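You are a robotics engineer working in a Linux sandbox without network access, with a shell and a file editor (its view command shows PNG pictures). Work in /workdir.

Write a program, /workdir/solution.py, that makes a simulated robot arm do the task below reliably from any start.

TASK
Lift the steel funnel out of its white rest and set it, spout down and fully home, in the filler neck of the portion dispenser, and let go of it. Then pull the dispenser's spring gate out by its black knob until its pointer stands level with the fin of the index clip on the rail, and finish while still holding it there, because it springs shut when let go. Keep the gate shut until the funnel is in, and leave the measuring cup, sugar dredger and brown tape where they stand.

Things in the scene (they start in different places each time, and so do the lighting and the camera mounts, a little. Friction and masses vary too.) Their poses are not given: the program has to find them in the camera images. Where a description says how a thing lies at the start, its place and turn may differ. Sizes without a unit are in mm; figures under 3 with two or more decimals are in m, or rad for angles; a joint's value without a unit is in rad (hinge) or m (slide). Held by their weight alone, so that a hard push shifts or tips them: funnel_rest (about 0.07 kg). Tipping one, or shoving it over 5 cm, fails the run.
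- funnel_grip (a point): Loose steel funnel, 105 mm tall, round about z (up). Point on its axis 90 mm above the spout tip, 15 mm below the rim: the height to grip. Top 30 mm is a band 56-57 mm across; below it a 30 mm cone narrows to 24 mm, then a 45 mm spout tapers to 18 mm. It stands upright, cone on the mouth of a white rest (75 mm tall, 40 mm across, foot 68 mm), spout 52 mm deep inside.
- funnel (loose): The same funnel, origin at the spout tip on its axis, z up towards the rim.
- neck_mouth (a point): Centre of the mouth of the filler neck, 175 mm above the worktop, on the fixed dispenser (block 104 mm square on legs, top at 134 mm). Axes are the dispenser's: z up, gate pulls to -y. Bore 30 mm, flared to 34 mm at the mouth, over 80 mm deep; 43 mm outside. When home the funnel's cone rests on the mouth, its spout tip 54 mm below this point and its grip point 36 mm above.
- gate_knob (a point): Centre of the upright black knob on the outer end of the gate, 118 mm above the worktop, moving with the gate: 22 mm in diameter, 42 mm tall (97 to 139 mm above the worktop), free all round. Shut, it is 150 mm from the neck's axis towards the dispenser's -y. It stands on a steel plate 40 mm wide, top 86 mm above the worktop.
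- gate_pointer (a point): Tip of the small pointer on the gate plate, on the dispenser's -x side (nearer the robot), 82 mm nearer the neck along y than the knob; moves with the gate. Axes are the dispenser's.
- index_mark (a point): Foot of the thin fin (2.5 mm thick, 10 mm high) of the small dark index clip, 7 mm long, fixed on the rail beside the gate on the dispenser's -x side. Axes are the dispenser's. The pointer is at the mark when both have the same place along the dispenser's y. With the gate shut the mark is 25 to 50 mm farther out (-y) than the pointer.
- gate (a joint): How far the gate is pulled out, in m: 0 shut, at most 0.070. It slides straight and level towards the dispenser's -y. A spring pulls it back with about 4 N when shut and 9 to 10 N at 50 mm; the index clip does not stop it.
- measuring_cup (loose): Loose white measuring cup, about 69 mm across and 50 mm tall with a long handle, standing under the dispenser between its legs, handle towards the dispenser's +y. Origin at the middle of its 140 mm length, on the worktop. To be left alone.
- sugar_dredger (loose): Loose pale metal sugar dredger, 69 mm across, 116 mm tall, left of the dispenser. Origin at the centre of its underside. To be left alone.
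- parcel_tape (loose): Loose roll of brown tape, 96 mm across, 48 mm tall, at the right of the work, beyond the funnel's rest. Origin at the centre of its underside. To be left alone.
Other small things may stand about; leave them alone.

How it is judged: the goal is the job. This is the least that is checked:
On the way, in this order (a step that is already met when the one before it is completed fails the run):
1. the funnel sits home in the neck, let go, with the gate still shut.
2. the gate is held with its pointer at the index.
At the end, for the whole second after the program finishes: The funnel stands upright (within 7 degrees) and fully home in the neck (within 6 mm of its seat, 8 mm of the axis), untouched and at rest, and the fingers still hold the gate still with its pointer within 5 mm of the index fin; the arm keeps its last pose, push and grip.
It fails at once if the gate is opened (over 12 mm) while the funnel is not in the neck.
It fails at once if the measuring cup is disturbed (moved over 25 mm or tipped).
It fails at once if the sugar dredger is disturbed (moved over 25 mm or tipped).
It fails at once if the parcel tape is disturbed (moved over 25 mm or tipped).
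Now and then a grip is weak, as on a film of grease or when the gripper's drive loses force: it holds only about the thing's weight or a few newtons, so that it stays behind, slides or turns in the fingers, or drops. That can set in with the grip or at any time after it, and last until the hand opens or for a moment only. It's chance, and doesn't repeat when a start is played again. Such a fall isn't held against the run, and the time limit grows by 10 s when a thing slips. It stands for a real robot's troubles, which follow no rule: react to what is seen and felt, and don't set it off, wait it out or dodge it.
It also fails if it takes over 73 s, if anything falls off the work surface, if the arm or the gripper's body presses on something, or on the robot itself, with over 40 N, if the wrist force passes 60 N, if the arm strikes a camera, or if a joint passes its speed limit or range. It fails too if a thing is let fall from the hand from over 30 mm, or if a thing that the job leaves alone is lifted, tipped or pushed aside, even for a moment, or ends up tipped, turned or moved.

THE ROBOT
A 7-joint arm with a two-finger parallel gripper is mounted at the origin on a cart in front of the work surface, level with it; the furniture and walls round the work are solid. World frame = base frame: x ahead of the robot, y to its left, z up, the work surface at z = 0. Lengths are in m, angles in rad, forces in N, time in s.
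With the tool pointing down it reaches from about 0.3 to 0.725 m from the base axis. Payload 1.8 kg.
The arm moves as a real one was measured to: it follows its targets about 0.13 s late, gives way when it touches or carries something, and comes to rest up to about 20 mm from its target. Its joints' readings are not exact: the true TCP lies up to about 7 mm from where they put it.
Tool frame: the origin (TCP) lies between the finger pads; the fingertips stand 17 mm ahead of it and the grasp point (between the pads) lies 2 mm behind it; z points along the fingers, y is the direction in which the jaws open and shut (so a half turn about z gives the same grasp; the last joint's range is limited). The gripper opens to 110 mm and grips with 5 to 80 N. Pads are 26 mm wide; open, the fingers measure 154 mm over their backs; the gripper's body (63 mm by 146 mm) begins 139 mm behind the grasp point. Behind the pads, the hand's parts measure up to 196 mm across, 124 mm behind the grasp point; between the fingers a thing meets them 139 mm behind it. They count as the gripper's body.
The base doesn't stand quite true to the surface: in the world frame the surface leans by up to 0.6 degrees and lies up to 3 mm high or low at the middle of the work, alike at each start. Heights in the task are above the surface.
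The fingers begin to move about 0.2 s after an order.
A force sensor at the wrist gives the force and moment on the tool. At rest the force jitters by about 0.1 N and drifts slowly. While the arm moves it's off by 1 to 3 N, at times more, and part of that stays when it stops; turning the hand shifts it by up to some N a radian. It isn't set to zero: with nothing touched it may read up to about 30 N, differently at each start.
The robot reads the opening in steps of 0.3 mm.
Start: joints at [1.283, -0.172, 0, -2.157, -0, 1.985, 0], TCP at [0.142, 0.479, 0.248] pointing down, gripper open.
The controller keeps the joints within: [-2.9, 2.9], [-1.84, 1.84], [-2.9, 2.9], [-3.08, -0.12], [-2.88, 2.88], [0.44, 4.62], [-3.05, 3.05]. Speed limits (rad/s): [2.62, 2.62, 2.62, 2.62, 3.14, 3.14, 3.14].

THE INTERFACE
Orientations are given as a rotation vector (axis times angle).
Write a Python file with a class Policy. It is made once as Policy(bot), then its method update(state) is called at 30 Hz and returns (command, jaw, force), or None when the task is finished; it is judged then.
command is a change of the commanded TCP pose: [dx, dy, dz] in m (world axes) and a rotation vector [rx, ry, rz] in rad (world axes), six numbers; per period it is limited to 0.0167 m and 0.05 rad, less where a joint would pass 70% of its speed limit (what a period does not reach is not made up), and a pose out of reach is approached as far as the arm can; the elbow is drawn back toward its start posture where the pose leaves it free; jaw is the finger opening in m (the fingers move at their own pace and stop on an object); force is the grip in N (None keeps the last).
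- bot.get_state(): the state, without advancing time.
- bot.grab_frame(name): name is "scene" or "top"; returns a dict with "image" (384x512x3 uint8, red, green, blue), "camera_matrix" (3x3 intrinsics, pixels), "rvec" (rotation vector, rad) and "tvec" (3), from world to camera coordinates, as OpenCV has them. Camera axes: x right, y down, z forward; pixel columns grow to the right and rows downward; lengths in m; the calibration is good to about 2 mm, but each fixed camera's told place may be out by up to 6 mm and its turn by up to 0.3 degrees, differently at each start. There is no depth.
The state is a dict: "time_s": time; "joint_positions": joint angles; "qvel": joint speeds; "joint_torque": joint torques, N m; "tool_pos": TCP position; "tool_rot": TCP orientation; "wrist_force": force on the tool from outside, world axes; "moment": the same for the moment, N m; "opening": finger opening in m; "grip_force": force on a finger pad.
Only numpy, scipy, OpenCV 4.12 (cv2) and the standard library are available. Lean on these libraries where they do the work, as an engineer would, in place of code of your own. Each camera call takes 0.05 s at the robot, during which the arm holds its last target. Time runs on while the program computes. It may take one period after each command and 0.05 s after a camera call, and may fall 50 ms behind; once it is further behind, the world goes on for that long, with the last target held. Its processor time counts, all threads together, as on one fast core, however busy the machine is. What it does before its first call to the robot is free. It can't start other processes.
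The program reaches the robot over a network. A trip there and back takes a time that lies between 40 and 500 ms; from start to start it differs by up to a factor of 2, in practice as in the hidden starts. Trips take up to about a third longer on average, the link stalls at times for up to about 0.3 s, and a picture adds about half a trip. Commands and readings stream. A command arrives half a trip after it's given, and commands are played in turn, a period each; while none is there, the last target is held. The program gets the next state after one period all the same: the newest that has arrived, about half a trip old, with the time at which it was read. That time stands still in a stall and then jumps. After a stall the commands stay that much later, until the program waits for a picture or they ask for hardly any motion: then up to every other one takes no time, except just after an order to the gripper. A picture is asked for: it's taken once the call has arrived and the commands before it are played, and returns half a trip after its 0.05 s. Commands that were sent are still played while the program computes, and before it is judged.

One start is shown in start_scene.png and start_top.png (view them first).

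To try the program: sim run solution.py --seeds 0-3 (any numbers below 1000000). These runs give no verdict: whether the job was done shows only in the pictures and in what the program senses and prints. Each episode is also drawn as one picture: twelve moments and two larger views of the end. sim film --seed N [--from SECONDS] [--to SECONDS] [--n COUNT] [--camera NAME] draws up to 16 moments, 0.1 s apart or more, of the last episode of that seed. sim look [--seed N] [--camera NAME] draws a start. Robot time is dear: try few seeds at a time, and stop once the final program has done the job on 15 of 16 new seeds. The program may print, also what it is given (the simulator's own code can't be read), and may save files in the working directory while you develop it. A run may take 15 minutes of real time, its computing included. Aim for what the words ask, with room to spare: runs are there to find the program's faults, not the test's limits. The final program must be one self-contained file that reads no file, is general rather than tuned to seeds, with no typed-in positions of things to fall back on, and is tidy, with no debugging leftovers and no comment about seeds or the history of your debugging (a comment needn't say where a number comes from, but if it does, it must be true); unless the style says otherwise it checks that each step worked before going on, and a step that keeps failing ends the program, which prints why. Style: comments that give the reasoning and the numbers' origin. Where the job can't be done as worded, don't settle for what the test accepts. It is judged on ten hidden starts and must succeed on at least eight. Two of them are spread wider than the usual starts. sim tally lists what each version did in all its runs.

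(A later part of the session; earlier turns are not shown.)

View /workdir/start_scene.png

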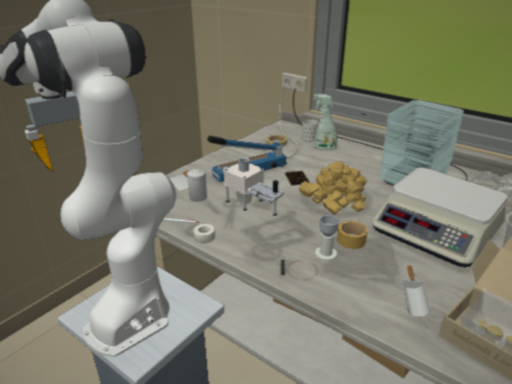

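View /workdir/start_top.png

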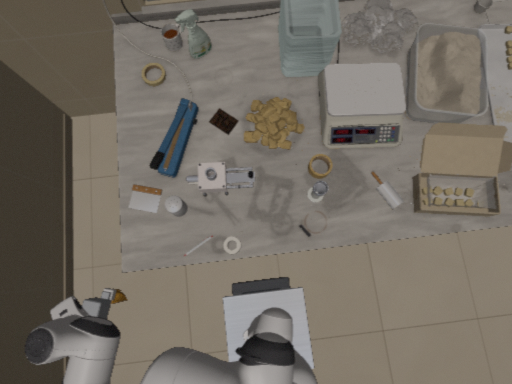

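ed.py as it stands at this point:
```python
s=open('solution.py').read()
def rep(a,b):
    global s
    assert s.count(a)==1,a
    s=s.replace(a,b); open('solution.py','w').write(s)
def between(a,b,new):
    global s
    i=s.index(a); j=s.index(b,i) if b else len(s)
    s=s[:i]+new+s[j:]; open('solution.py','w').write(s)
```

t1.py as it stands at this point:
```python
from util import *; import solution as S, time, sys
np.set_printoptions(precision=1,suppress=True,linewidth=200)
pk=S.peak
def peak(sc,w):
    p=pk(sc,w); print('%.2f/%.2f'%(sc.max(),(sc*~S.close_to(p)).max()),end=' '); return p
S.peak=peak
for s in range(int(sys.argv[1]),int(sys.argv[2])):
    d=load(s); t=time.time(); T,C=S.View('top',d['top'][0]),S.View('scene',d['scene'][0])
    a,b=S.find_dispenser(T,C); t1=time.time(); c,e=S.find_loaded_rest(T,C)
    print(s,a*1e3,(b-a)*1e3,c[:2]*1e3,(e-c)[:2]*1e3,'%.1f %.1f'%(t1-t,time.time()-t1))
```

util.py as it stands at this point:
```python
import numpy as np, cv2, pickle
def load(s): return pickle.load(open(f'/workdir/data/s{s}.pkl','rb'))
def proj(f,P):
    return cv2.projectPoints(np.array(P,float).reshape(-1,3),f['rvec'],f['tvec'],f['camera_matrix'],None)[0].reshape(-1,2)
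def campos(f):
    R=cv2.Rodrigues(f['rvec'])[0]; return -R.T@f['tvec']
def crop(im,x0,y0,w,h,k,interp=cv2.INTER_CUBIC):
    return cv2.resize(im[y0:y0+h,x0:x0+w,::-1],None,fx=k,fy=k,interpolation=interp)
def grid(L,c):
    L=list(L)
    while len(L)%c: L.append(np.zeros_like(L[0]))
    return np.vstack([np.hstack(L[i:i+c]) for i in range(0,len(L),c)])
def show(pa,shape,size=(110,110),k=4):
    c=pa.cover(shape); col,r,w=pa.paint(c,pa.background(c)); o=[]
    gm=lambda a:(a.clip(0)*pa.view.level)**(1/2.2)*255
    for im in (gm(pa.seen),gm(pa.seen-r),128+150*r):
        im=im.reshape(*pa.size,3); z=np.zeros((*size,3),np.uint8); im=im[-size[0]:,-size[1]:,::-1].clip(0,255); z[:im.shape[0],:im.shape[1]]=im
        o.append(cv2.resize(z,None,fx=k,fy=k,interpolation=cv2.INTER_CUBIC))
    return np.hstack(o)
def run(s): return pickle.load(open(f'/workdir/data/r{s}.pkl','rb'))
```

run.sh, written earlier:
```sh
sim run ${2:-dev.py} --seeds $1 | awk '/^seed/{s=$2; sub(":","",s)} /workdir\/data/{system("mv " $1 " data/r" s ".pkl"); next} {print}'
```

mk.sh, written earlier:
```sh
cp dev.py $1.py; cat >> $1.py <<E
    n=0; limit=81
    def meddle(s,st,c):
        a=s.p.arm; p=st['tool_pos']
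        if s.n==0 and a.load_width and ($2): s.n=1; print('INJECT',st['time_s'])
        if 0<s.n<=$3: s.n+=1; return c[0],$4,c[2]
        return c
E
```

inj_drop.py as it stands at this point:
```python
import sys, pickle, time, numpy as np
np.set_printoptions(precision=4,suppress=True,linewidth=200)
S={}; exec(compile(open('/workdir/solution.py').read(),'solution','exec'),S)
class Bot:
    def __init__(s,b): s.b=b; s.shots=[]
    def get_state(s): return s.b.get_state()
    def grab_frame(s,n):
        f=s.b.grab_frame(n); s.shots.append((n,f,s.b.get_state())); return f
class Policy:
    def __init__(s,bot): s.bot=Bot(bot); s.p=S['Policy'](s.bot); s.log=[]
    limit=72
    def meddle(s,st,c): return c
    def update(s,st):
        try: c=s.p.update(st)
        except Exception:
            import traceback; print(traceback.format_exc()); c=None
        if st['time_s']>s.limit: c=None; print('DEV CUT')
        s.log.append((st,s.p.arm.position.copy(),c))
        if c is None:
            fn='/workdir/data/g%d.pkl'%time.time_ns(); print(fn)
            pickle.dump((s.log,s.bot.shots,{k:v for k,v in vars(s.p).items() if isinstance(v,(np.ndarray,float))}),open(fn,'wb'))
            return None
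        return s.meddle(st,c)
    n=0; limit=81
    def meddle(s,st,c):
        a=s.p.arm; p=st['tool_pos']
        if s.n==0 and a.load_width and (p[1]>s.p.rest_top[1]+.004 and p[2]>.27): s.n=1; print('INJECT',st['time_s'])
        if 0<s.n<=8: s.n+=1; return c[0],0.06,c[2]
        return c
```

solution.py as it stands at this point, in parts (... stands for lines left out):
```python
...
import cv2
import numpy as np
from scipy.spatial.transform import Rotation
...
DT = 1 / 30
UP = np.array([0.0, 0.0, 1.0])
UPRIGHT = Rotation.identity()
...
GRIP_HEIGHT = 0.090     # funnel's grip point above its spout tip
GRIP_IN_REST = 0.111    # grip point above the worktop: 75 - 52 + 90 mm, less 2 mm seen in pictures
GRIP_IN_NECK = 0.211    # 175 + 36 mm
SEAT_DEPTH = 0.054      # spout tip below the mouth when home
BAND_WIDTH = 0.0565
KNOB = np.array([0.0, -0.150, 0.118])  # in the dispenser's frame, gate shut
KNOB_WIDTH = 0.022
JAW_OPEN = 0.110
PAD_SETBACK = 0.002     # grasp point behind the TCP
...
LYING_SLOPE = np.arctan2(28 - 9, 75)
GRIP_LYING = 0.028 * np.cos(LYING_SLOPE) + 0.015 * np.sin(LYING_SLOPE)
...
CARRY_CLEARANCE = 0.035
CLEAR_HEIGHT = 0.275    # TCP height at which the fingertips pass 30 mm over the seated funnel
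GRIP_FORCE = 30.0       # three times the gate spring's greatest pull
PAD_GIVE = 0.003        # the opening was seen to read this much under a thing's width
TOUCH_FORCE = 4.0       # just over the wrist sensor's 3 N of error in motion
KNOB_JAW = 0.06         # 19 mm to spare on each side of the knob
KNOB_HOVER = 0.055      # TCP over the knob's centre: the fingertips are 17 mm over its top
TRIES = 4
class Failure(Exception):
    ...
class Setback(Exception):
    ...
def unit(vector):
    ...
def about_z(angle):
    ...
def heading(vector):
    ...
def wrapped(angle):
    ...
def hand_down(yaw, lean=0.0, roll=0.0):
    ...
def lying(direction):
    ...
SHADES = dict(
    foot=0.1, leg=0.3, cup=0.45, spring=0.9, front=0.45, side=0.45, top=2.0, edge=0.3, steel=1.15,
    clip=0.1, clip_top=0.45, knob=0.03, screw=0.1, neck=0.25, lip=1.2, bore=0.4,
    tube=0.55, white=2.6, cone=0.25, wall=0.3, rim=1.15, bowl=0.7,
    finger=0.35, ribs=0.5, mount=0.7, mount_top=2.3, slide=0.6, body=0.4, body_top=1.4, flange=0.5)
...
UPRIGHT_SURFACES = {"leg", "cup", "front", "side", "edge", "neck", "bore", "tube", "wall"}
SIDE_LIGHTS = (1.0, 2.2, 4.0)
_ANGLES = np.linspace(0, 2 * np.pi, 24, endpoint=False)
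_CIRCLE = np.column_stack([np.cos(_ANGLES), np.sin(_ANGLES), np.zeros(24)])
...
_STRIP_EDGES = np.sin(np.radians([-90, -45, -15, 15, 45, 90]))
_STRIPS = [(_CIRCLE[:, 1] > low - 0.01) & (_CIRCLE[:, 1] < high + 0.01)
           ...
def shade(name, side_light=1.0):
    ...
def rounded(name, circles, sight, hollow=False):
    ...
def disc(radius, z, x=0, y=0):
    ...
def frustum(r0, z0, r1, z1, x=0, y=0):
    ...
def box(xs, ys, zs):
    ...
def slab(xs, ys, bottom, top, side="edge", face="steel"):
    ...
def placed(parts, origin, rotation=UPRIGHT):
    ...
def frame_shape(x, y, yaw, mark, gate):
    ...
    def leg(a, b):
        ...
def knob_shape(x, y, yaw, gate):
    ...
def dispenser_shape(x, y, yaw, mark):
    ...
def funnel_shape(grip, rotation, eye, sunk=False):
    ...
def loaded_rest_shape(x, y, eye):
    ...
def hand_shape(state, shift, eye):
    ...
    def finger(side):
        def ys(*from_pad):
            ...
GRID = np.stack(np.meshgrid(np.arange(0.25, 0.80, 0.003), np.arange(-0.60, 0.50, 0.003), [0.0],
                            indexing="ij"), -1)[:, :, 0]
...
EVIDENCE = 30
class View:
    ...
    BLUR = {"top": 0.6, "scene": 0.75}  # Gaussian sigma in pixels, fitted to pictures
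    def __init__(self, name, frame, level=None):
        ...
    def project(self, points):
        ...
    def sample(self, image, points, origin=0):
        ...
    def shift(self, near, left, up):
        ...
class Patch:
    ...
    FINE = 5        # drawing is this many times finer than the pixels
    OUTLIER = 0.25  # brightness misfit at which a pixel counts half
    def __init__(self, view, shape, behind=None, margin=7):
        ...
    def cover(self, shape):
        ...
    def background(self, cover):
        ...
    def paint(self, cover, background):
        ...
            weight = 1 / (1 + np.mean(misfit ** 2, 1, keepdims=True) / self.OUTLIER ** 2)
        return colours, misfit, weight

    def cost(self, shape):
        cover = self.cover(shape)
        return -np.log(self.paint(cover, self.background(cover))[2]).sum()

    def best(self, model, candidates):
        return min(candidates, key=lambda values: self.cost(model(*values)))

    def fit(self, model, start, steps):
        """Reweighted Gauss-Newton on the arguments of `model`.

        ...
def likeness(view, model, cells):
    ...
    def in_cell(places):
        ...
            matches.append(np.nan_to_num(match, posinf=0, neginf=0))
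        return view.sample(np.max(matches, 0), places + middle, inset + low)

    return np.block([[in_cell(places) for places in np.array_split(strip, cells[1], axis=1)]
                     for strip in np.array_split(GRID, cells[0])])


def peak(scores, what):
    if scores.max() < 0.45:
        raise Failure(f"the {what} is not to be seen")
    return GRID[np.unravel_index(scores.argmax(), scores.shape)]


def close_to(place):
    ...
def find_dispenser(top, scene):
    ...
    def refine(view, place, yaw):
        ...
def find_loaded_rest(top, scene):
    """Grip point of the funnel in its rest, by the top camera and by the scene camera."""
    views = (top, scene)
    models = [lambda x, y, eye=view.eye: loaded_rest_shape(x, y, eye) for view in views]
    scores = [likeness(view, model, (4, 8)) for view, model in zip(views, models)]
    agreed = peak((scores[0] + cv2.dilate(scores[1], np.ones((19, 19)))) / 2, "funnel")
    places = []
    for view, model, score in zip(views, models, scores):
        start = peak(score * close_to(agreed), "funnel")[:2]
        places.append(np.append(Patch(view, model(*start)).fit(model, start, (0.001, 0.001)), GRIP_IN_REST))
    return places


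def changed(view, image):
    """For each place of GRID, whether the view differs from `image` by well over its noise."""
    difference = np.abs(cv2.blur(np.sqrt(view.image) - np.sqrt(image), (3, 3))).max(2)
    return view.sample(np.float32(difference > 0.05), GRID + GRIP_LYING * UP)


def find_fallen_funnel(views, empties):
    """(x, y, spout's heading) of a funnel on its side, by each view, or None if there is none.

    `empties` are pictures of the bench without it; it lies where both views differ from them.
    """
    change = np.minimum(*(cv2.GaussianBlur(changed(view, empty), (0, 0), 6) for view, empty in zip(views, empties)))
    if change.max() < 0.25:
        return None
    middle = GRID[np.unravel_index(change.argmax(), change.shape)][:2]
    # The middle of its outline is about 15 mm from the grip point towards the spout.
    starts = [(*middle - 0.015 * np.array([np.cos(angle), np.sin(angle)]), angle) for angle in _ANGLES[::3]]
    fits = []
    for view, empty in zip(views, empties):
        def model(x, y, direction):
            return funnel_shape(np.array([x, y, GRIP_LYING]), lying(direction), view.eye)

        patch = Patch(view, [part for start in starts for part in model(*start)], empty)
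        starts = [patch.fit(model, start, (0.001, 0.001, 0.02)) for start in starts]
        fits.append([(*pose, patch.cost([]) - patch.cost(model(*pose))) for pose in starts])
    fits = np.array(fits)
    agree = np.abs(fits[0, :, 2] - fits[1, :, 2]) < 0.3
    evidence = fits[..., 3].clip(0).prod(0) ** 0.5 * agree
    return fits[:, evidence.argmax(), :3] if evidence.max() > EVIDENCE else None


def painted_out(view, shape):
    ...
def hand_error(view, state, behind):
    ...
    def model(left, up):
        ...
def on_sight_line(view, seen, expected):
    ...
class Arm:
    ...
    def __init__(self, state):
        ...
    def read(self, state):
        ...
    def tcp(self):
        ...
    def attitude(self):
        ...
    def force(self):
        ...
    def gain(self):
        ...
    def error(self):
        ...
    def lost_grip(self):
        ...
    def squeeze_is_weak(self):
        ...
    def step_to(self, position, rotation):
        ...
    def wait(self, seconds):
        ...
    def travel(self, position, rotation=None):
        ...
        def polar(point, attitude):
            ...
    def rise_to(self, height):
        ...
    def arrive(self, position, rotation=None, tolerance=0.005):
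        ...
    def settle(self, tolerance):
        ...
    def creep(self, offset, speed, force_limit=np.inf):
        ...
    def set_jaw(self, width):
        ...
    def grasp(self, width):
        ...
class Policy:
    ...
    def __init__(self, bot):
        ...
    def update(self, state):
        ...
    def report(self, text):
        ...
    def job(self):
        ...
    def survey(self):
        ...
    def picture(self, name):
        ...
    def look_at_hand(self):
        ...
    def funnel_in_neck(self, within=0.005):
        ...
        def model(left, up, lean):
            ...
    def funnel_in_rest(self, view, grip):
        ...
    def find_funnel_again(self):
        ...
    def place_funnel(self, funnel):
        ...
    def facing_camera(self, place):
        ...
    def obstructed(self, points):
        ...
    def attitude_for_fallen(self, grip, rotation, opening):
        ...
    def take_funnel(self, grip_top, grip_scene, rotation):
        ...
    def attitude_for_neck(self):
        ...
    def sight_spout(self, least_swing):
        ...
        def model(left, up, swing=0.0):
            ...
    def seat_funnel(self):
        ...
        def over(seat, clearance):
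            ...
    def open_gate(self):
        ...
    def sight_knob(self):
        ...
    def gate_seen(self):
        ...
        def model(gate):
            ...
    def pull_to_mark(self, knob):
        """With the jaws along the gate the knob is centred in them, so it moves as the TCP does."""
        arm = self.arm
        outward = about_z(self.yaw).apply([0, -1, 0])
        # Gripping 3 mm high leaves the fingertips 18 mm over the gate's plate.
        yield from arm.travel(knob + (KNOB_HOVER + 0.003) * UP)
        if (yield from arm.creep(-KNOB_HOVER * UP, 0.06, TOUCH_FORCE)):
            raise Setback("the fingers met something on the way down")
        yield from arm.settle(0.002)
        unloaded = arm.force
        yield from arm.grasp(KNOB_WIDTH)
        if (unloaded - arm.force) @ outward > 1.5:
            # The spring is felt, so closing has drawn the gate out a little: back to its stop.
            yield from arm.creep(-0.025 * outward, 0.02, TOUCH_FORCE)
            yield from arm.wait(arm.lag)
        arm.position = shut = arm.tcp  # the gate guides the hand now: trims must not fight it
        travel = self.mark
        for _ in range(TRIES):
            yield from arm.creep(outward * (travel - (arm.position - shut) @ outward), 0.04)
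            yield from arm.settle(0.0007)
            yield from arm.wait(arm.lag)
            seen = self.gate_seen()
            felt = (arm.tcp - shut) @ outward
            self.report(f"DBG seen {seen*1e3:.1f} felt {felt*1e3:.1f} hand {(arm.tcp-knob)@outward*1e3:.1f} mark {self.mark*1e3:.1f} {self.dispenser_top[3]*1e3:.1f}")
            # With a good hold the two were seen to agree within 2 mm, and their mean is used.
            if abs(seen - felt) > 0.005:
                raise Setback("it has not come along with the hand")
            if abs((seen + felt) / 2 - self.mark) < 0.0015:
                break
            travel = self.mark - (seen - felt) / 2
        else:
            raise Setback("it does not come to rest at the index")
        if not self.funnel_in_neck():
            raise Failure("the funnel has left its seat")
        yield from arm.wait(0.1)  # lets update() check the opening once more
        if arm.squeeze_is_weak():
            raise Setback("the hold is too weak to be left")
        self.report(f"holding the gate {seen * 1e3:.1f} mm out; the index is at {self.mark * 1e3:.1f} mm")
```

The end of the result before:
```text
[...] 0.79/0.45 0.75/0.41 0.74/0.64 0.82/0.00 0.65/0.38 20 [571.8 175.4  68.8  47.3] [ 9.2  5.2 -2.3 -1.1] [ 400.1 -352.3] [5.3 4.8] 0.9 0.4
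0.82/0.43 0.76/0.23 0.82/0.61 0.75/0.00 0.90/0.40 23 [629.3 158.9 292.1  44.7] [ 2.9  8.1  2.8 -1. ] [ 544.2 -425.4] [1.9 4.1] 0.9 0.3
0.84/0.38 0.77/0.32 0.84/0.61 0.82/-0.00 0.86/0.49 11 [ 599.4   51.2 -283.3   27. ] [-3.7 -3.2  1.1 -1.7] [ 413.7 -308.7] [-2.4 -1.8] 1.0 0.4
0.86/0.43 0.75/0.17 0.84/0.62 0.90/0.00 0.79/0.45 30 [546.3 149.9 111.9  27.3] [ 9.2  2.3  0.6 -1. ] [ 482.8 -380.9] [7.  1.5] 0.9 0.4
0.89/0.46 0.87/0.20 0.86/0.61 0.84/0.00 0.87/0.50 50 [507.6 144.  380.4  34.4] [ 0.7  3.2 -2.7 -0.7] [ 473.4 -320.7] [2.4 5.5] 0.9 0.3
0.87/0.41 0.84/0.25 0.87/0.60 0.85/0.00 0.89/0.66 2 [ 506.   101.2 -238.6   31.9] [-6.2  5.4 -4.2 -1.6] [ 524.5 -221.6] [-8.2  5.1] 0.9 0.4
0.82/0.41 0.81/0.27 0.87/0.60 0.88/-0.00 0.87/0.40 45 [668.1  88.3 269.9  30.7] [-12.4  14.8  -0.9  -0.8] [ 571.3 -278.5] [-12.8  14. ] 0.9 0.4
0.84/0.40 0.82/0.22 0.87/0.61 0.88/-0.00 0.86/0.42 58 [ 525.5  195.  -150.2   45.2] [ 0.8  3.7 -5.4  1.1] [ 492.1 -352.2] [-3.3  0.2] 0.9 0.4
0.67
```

```bash
cd /workdir; python3 - <<'E'
from ed import *
between("    views = (top, scene)\n","def changed(",'''    def refine(near):
        grips, unexplained = [], 0
        for view, model, score in zip(views, models, scores):
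            start = best_place(score * close_to(near))[:2]
            patch = Patch(view, model(*start))
            place = patch.fit(model, start, (0.001, 0.001))
            grips.append(np.append(place, GRIP_IN_REST))
            unexplained += patch.unexplained(model(*place))
        print("DBG", near[:2] * 1e3, "%.2f" % unexplained, end=" ")
        return unexplained, grips

    views = (top, scene)
    models = [lambda x, y, eye=view.eye: loaded_rest_shape(x, y, eye) for view in views]
    scores = [likeness(view, model, (4, 8)) for view, model in zip(views, models)]
    agreed = (scores[0] + cv2.dilate(scores[1], np.ones((19, 19)))) / 2  # 27 mm of leeway
    # In harsh light other round things score nearly as well; a full fit tells them apart.
    rivals = [peak(agreed, "funnel")]
    others = agreed * ~close_to(rivals[0])
    while len(rivals) < 3 and others.max() > agreed.max() - 0.2:
        rivals.append(best_place(others))
        others *= ~close_to(rivals[-1])
    return min(map(refine, rivals), key=lambda result: result[0])[1]


''')
rep('''def peak(scores, what):''','''def best_place(scores):
    return GRID[np.unravel_index(scores.argmax(), scores.shape)]


def peak(scores, what):''')
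rep('''be seen")
    return GRID[np.unravel_index(scores.argmax(), scores.shape)]''','''be seen")
    return best_place(scores)''')
rep("    if scores.max() < 0.45:","    if scores.max() < 0.45:  # true finds were seen to score from 0.65 up")
rep("GRID[np.unravel_index(change.argmax(), change.shape)][:2]","best_place(change)[:2]")
rep("    def best(self,",'''    def unexplained(self, shape):
        """The share of the picture's variance under the shape that the shape does not account for."""
        cover = self.cover(shape)
        under = cover[:, 0] < 0.9
        return self.paint(cover, self.background(cover))[1][under].var() / self.seen[under].var(0).mean()

    def best(self,''')
E
export OMP_NUM_THREADS=1; cp solution.py solution_dbg.py; sed -i 's/agreed.max() - 0.2/agreed.max() - 0.5/' solution.py; python3 t1.py 20 36 | grep -o 'DBG.*' | cut -c1-90; cp solution_dbg.py solution.py; sed -i '/DBG/d' solution.py; sed -i '/print("DBG"/d' solution_dbg.py; bash run.sh 20,40,43,57
```

```text
DBG [ 400. -351.] 0.14 DBG [376. 132.] 0.68 DBG [ 721. -384.] 0.57 20 [571.8 175.4  68.8  
DBG [ 610. -354.] 0.03 DBG [ 514. -261.] 0.32 DBG [ 727. -372.] 0.54 21 [ 548.2   67.  -23
DBG [ 385. -297.] 0.05 DBG [ 463. -303.] 0.34 DBG [799. 426.] 0.34 22 [585.   60.  152.9  
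DBG [ 544. -426.] 0.13 DBG [784. 486.] 0.55 DBG [ 694. -168.] 0.37 23 [629.3 158.9 292.1  
DBG [ 493. -276.] 0.05 DBG [799. 441.] 0.30 DBG [574. 492.] 0.31 24 [579.6  40.6  52.1  35
DBG [ 499. -231.] 0.05 DBG [ 469. -270.] 0.05 DBG [799. 438.] 0.39 25 [538.5 121.  -41.6  
DBG [ 505. -318.] 0.04 DBG [376. 141.] 0.75 DBG [340. 114.] 0.65 26 [582.   40.5 128.   28
DBG [ 469. -378.] 0.02 DBG [ 514. -267.] 0.29 DBG [784. 483.] 0.48 27 [516.  112.  -72.1  
DBG [ 427. -402.] 0.03 DBG [799. 441.] 0.30 DBG [778. 489.] 0.30 28 [ 500.8  260.3 -274.  
DBG [ 583. -345.] 0.03 DBG [ 508. -258.] 0.27 DBG [799. 438.] 0.32 29 [ 589.4  133.2 -113.
DBG [ 481. -381.] 0.04 DBG [ 715. -378.] 0.45 DBG [373. 135.] 0.67 30 [546.3 149.9 111.9  
DBG [ 472. -462.] 0.02 DBG [784. 471.] 0.41 DBG [ 511. -270.] 0.29 31 [616.7 126.4  25.6  
DBG [ 601. -228.] 0.04 DBG [ 568. -270.] 0.04 DBG [781. 477.] 0.45 32 [632.7 123.3 -81.2  
DBG [ 373. -393.] 0.02 DBG [ 715. -378.] 0.46 DBG [790. 144.] 0.36 33 [ 589.3  177.  -126.
DBG [ 541. -372.] 0.02 DBG [ 508. -267.] 0.35 DBG [ 718. -378.] 0.47 34 [471.7 168.3 154.6
DBG [ 460. -279.] 0.05 DBG [ 430. -318.] 0.05 DBG [475. 426.] 0.41 35 [522.2  22.8 358.8  
seed 20: ran (32.85 s, 2.31 s of it while the program computed)
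  peaks (forces smoothed over 0.04 s; joint_speed as a share of its limit): {'wrist_N': 9.38, 'joint_speed': 0.24}
  printed:
      7.8 s  DBG hand [ 1.3549 -2.9997  0.4   ] grip-top [2.0952 6.9619 1.0488]
     10.1 s  DBG held [-0.2614  0.     -1.8595] 0.053136
     15.1 s  DBG spout [-0.0289 -2.1278] swing -0.046
     15.1 s  DBG aim-exp [-0.3838  1.1379  0.1701]
     18.8 s  DBG in [-1.6619 -0.4981  0.8629]
     19.0 s  DBG neck [ -0.6343   0.4626 -21.5495] ev 241
     20.8 s  DBG neck [ -0.0363   0.7066 -13.2691] ev 253
     20.8 s  the funnel is home and let go
     23.3 s  DBG knob-exp [1.5554 0.3087 0.4269]
     30.9 s  DBG seen 46.5 felt 47.1 hand 45.5 mark 47.0 47.3
     31.2 s  DBG neck [ 0.2066  0.6461 -6.5043] ev 251
     31.5 s  holding the gate 46.5 mm out; the index is at 47.0 mm
seed 40: ran (35.73 s, 2.46 s of it while the program computed)
  peaks (forces smoothed over 0.04 s; joint_speed as a share of its limit): {'wrist_N': 10.85, 'joint_speed': 0.31}
  printed:
      7.2 s  DBG hand [-1.4921  4.0269  3.9719] grip-top [10.0359  5.0148  2.3987]
     11.7 s  DBG held [-0.4441 -0.     -1.8151] 0.054432
     16.7 s  DBG spout [0.7404 1.7732] swing 0.013
     16.7 s  DBG aim-exp [-4.7388  3.0498 -0.5114]
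     21.1 s  DBG in [1.7501 0.3248 0.0295]
     21.3 s  DBG neck [ 1.6285  0.2725 46.133 ] ev 191
     23.4 s  DBG neck [ 1.2437  0.5375 32.3049] ev 191
     23.4 s  the funnel is home and let go
     26.2 s  DBG knob-exp [2.3363 1.54   0.7196]
     33.6 s  DBG seen 27.3 felt 25.7 hand 25.7 mark 26.1 26.2
     33.9 s  DBG neck [ 1.4446  0.5372 33.1754] ev 193
     34.3 s  holding the gate 27.3 mm out; the index is at 26.1 mm
seed 43: ran (35.73 s, 2.42 s of it while the program computed)
  peaks (forces smoothed over 0.04 s; joint_speed as a share of its limit): {'wrist_N': 9.27, 'joint_speed': 0.26}
  printed:
      7.0 s  DBG hand [-0.5306  1.8095 -0.1314] grip-top [ 2.841  -2.586   0.4058]
     11.8 s  DBG held [-1.321  -0.     -0.3083] 0.054432
     17.2 s  DBG spout [2.9753 2.695 ] swing -0.016
     17.2 s  DBG aim-exp [-1.6555 -0.8212 -0.6164]
     21.7 s  DBG in [0.2993 2.0086 0.7059]
     22.0 s  DBG neck [-0.8718  0.7129  2.5304] ev 486
     23.9 s  DBG neck [-0.0978  0.9283  7.8152] ev 504
     23.9 s  the funnel is home and let go
     26.5 s  DBG knob-exp [1.9787 2.8736 0.9285]
     33.8 s  DBG seen 46.5 felt 45.3 hand 47.3 mark 46.6 46.8
     34.1 s  DBG neck [0.0486 1.0301 8.6011] ev 507
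     34.4 s  holding the gate 46.5 mm out; the index is at 46.6 mm
seed 57: ran (35.71 s, 2.62 s of it while the program computed)
  peaks (forces smoothed over 0.04 s; joint_speed as a share of its limit): {'wrist_N': 10.61, 'joint_speed': 0.27}
  printed:
      8.5 s  DBG hand [ 2.6278 -6.0414 -9.9034] grip-top [3.5554 1.8194 1.0813]
     13.0 s  DBG held [-1.117  -0.     -3.9074] 0.05346
     17.4 s  DBG spout [0.5315 0.7598] swing -0.014
     17.4 s  DBG aim-exp [-0.9404  1.7892  0.1536]
     21.7 s  DBG in [-1.0738 -0.7068  0.3029]
     21.9 s  DBG neck [0.2884 0.0318 8.0733] ev 462
     23.6 s  DBG neck [ -0.2207  -0.5688 -37.4339] ev 493
     23.6 s  the funnel is home and let go
     26.3 s  DBG knob-exp [-0.3103 -3.3618 -0.6323]
     33.8 s  DBG seen 42.7 felt 44.9 hand 41.8 mark 45.0 45.5
     34.1 s  DBG neck [ -0.1567  -0.6119 -36.4355] ev 494
     34.3 s  holding the gate 42.7 mm out; the index is at 45.0 mm
seed 20 drawn, picture: /workdir/pics/film_91_20.png
seed 40 drawn, picture: /workdir/pics/film_91_40.png
seed 43 drawn, picture: /workdir/pics/film_91_43.png
seed 57 drawn, picture: /workdir/pics/film_91_57.png
4 run
```

```bash
cd /workdir; sed -i 's/agree within 2 mm/agree to about 2 mm/' solution.py solution_dbg.py
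bash mk.sh inj_drop "p[1]>s.p.rest_top[1]+.004 and p[2]>.27" 8 0.06; bash mk.sh inj_slide "p[2]>.28" 2 0.060
bash run.sh 20,24 inj_drop.py | grep -v 'DBG \(h\|k\)'; bash run.sh 26 inj_slide.py| grep -v 'DBG \(h\|k\)'; awk 'length>120' solution.py; grep -n 'DBG\|seed' solution.py
```

```text
seed 20: ran (20.52 s, 3.9 s of it while the program computed)
  peaks (forces smoothed over 0.04 s; joint_speed as a share of its limit): {'wrist_N': 4.6, 'joint_speed': 0.24}
  printed:
    INJECT 12.1
     12.7 s  funnel: the fingers lost their hold
     13.2 s  DBG neck [  3.1515  -5.5041 261.2486] ev -47
     13.8 s  DBG rest 0.8266666666666667
     13.9 s  DBG neck [  3.5804  -5.709  203.152 ] ev -47
     17.8 s  DBG fallen [[ 0.5691 -0.2065  3.3289]
     [ 0.5729 -0.206   3.306 ]]
     17.8 s  giving up: the funnel has fallen where the hand cannot get round it
seed 24: ran (22.52 s, 3.35 s of it while the program computed)
  peaks (forces smoothed over 0.04 s; joint_speed as a share of its limit): {'wrist_N': 2.7, 'joint_speed': 0.24}
  printed:
    INJECT 14.3083
     15.1 s  funnel: the fingers lost their hold
     15.8 s  DBG neck [ 0.7462 -2.0629 90.8171] ev -119
     16.3 s  DBG rest 0.7777777777777778
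     16.5 s  DBG neck [ 2.8556 -4.2785 54.4722] ev -121
     19.7 s  DBG fallen [[ 0.7361 -0.0116  4.0583]
     [ 0.7531 -0.0211  3.9845]]
     19.7 s  giving up: the funnel has fallen where the hand cannot get round it
seed 20 drawn, picture: /workdir/pics/film_93_20.png
seed 24 drawn, picture: /workdir/pics/film_93_24.png
2 run
seed 26: ran (42.44 s, 3.34 s of it while the program computed)
  peaks (forces smoothed over 0.04 s; joint_speed as a share of its limit): {'wrist_N': 7.4, 'joint_speed': 0.24}
  printed:
    INJECT 13.3083
     15.6 s  DBG spout [  1.3556 -12.3853] swing -0.036
     15.6 s  DBG aim-exp [-1.7072  5.8617  0.6929]
     15.6 s  the funnel has shifted in the fingers; aiming afresh
     17.5 s  DBG spout [-0.2529  0.2653] swing -0.030
     17.5 s  DBG aim-exp [-0.397   7.0625  1.2984]
     22.3 s  DBG in [ 0.5287 -0.039  -1.8717]
     22.5 s  DBG neck [ 0.7978 -1.147  45.3281] ev 168
     24.4 s  DBG neck [ -2.0377  -0.6757 -70.2364] ev 178
     24.4 s  the funnel is home and let go
     36.7 s  DBG seen 25.8 felt 27.1 hand 27.0 mark 28.0 28.1
     40.2 s  DBG seen 26.0 felt 27.5 hand 27.4 mark 28.0 28.1
     40.7 s  DBG neck [ -1.3683  -0.7148 -49.6224] ev 181
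     41.0 s  holding the gate 26.0 mm out; the index is at 28.0 mm
seed 26 drawn, picture: /workdir/pics/film_94_26.png
1 run
```

```bash
cd /workdir; sim run solution.py --seeds 1000-1007
```

```text
seed 1000: ran (33.61 s, 2.17 s of it while the program computed)
  peaks (forces smoothed over 0.04 s; joint_speed as a share of its limit): {'wrist_N': 11.9, 'joint_speed': 0.3}
  printed:
     21.3 s  the funnel is home and let go
     32.1 s  holding the gate 44.1 mm out; the index is at 44.8 mm
seed 1001: ran (37.22 s, 2.97 s of it while the program computed)
  peaks (forces smoothed over 0.04 s; joint_speed as a share of its limit): {'wrist_N': 10.39, 'joint_speed': 0.25}
  printed:
     16.3 s  the funnel has shifted in the fingers; aiming afresh
     24.9 s  the funnel is home and let go
     35.8 s  holding the gate 43.3 mm out; the index is at 44.4 mm
seed 1002: ran (33.37 s, 2.35 s of it while the program computed)
  peaks (forces smoothed over 0.04 s; joint_speed as a share of its limit): {'wrist_N': 8.47, 'joint_speed': 0.24}
  printed:
     21.8 s  the funnel is home and let go
     32.0 s  holding the gate 33.6 mm out; the index is at 35.1 mm
seed 1003: ran (30.82 s, 2.13 s of it while the program computed)
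  peaks (forces smoothed over 0.04 s; joint_speed as a share of its limit): {'wrist_N': 7.72, 'joint_speed': 0.24}
  printed:
     19.4 s  the funnel is home and let go
     29.4 s  holding the gate 30.1 mm out; the index is at 31.8 mm
seed 1004: ran (32.67 s, 2.14 s of it while the program computed)
  peaks (forces smoothed over 0.04 s; joint_speed as a share of its limit): {'wrist_N': 8.02, 'joint_speed': 0.24}
  printed:
     20.7 s  the funnel is home and let go
     31.2 s  holding the gate 29.3 mm out; the index is at 28.7 mm
seed 1005: ran (34.82 s, 2.36 s of it while the program computed)
  peaks (forces smoothed over 0.04 s; joint_speed as a share of its limit): {'wrist_N': 6.89, 'joint_speed': 0.24}
  printed:
     23.3 s  the funnel is home and let go
     33.4 s  holding the gate 23.7 mm out; the index is at 25.2 mm
seed 1006: ran (32.18 s, 2.31 s of it while the program computed)
  peaks (forces smoothed over 0.04 s; joint_speed as a share of its limit): {'wrist_N': 8.95, 'joint_speed': 0.28}
  printed:
     20.4 s  the funnel is home and let go
     30.8 s  holding the gate 41.9 mm out; the index is at 41.3 mm
seed 1007: ran (31.6 s, 2.12 s of it while the program computed)
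  peaks (forces smoothed over 0.04 s; joint_speed as a share of its limit): {'wrist_N': 9.79, 'joint_speed': 0.32}
  printed:
     19.7 s  the funnel is home and let go
     30.2 s  holding the gate 25.5 mm out; the index is at 26.5 mm
seed 1000 drawn, picture: /workdir/pics/film_102_1000.png
seed 1001 drawn, picture: /workdir/pics/film_102_1001.png
seed 1002 drawn, picture: /workdir/pics/film_102_1002.png
seed 1003 drawn, picture: /workdir/pics/film_102_1003.png
seed 1004 drawn, picture: /workdir/pics/film_102_1004.png
seed 1005 drawn, picture: /workdir/pics/film_102_1005.png
seed 1006 drawn, picture: /workdir/pics/film_102_1006.png
seed 1007 drawn, picture: /workdir/pics/film_102_1007.png
8 run
```

```bash
cd /workdir; sim run solution.py --seeds 1008-1015 | grep -v drawn; sim tally | tail -25; python3 -c "
from util import *; import glob
F=sorted(glob.glob('pics/film_*_10[01][0-9].png'),key=lambda f:f[-8:]); print(len(F))
cv2.imwrite('pics/a.png',grid([cv2.resize(cv2.imread(f)[800:1020,800:1060],None,fx=1.7,fy=1.7,interpolation=cv2.INTER_CUBIC) for f in F],4))"
```

View /workdir/pics/a.png

```text
seed 1008: ran (36.83 s, 2.48 s of it while the program computed)
  peaks (forces smoothed over 0.04 s; joint_speed as a share of its limit): {'wrist_N': 7.63, 'joint_speed': 0.26}
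  printed:
     21.4 s  the funnel is home and let go
     35.4 s  holding the gate 28.6 mm out; the index is at 29.1 mm
seed 1009: ran (33.03 s, 1.99 s of it while the program computed)
  peaks (forces smoothed over 0.04 s; joint_speed as a share of its limit): {'wrist_N': 10.26, 'joint_speed': 0.29}
  printed:
     20.8 s  the funnel is home and let go
     31.6 s  holding the gate 34.5 mm out; the index is at 34.2 mm
seed 1010: ran (37.16 s, 2.41 s of it while the program computed)
  peaks (forces smoothed over 0.04 s; joint_speed as a share of its limit): {'wrist_N': 7.9, 'joint_speed': 0.24}
  printed:
     21.8 s  the funnel is home and let go
     35.8 s  holding the gate 31.2 mm out; the index is at 31.3 mm
seed 1011: ran (35.17 s, 2.19 s of it while the program computed)
  peaks (forces smoothed over 0.04 s; joint_speed as a share of its limit): {'wrist_N': 10.13, 'joint_speed': 0.32}
  printed:
     23.5 s  the funnel is home and let go
     33.6 s  holding the gate 39.8 mm out; the index is at 39.0 mm
seed 1012: ran (36.89 s, 2.5 s of it while the program computed)
  peaks (forces smoothed over 0.04 s; joint_speed as a share of its limit): {'wrist_N': 8.46, 'joint_speed': 0.24}
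  printed:
     22.8 s  the funnel is home and let go
     35.5 s  holding the gate 33.4 mm out; the index is at 34.2 mm
seed 1013: ran (32.18 s, 2.62 s of it while the program computed)
  peaks (forces smoothed over 0.04 s; joint_speed as a share of its limit): {'wrist_N': 9.36, 'joint_speed': 0.24}
  printed:
     20.4 s  the funnel is home and let go
     30.8 s  holding the gate 41.6 mm out; the index is at 44.1 mm
seed 1014: ran (38.57 s, 2.73 s of it while the program computed)
  peaks (forces smoothed over 0.04 s; joint_speed as a share of its limit): {'wrist_N': 9.29, 'joint_speed': 0.25}
  printed:
     24.0 s  the funnel is home and let go
     37.2 s  holding the gate 42.4 mm out; the index is at 43.8 mm
seed 1015: ran (40.62 s, 2.64 s of it while the program computed)
  peaks (forces smoothed over 0.04 s; joint_speed as a share of its limit): {'wrist_N': 9.69, 'joint_speed': 0.33}
  printed:
     24.2 s  the funnel is home and let go
     39.2 s  holding the gate 42.2 mm out; the index is at 43.7 mm
8 run
versions 1-4: 67 runs
version 5, inj_neck.py: 1 runs, on seeds 11; peak wrist force 11 N, highest fall 56 mm, largest shift of a thing to be left alone 1 mm
version 6, inj_drop.py: 3 runs, on seeds 12-14; peak wrist force 5 N, highest fall 145 mm, largest shift of a thing to be left alone 25 mm
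version 7, short.py: 1 runs, on seeds 10; peak wrist force 3 N, highest fall 0 mm, largest shift of a thing to be left alone 1 mm
version 8, inj_drop.py: 8 runs, on seeds 13,15-16; peak wrist force 12 N, highest fall 210 mm, largest shift of a thing to be left alone 4 mm
version 9, inj_stay.py: 1 runs, on seeds 10; peak wrist force 9 N, highest fall 0 mm, largest shift of a thing to be left alone 2 mm
version 10, inj_slide.py: 1 runs, on seeds 11; peak wrist force 9 N, highest fall 0 mm, largest shift of a thing to be left alone 1 mm
version 11, inj_knob.py: 1 runs, on seeds 17; peak wrist force 8 N, highest fall 0 mm, largest shift of a thing to be left alone 0 mm
version 12, inj_miss.py: 1 runs, on seeds 18; peak wrist force 9 N, highest fall 0 mm, largest shift of a thing to be left alone 0 mm
version 13, dev.py: 7 runs, on seeds 20,28,30,40,43,57; peak wrist force 11 N, highest fall 0 mm, largest shift of a thing to be left alone 1 mm
version 14, inj_drop.py: 2 runs, on seeds 20,24; peak wrist force 5 N, highest fall 108 mm, largest shift of a thing to be left alone 2 mm
version 15, inj_slide.py: 1 runs, on seeds 26; peak wrist force 7 N, highest fall 0 mm, largest shift of a thing to be left alone 0 mm
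version 16, solution.py as it stands: 16 runs, on seeds 1000-1015; peak wrist force 12 N, highest fall 0 mm, largest shift of a thing to be left alone 3 mm
16
```

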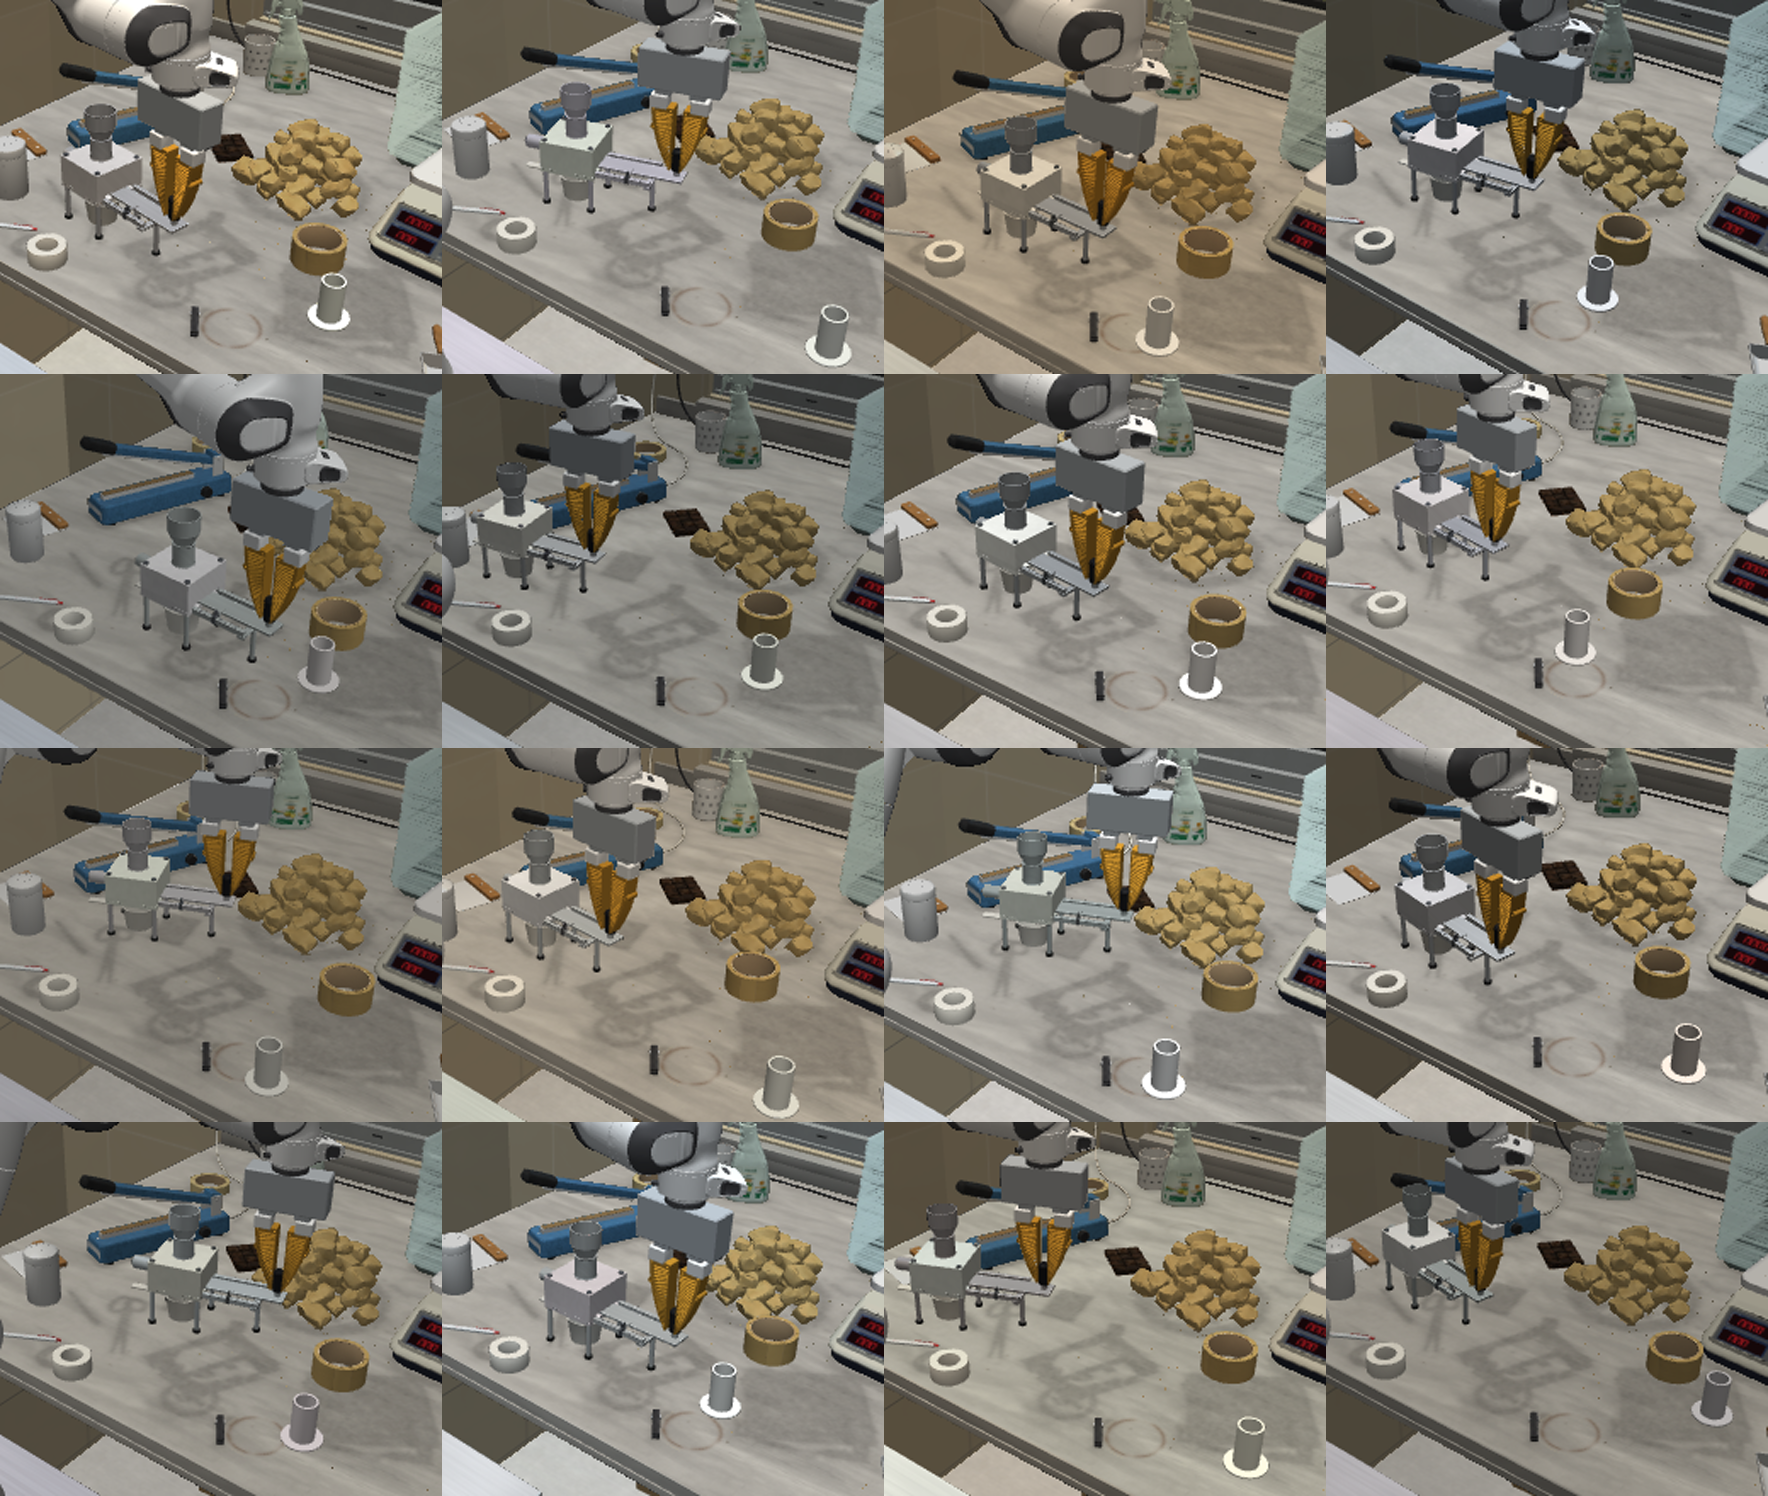

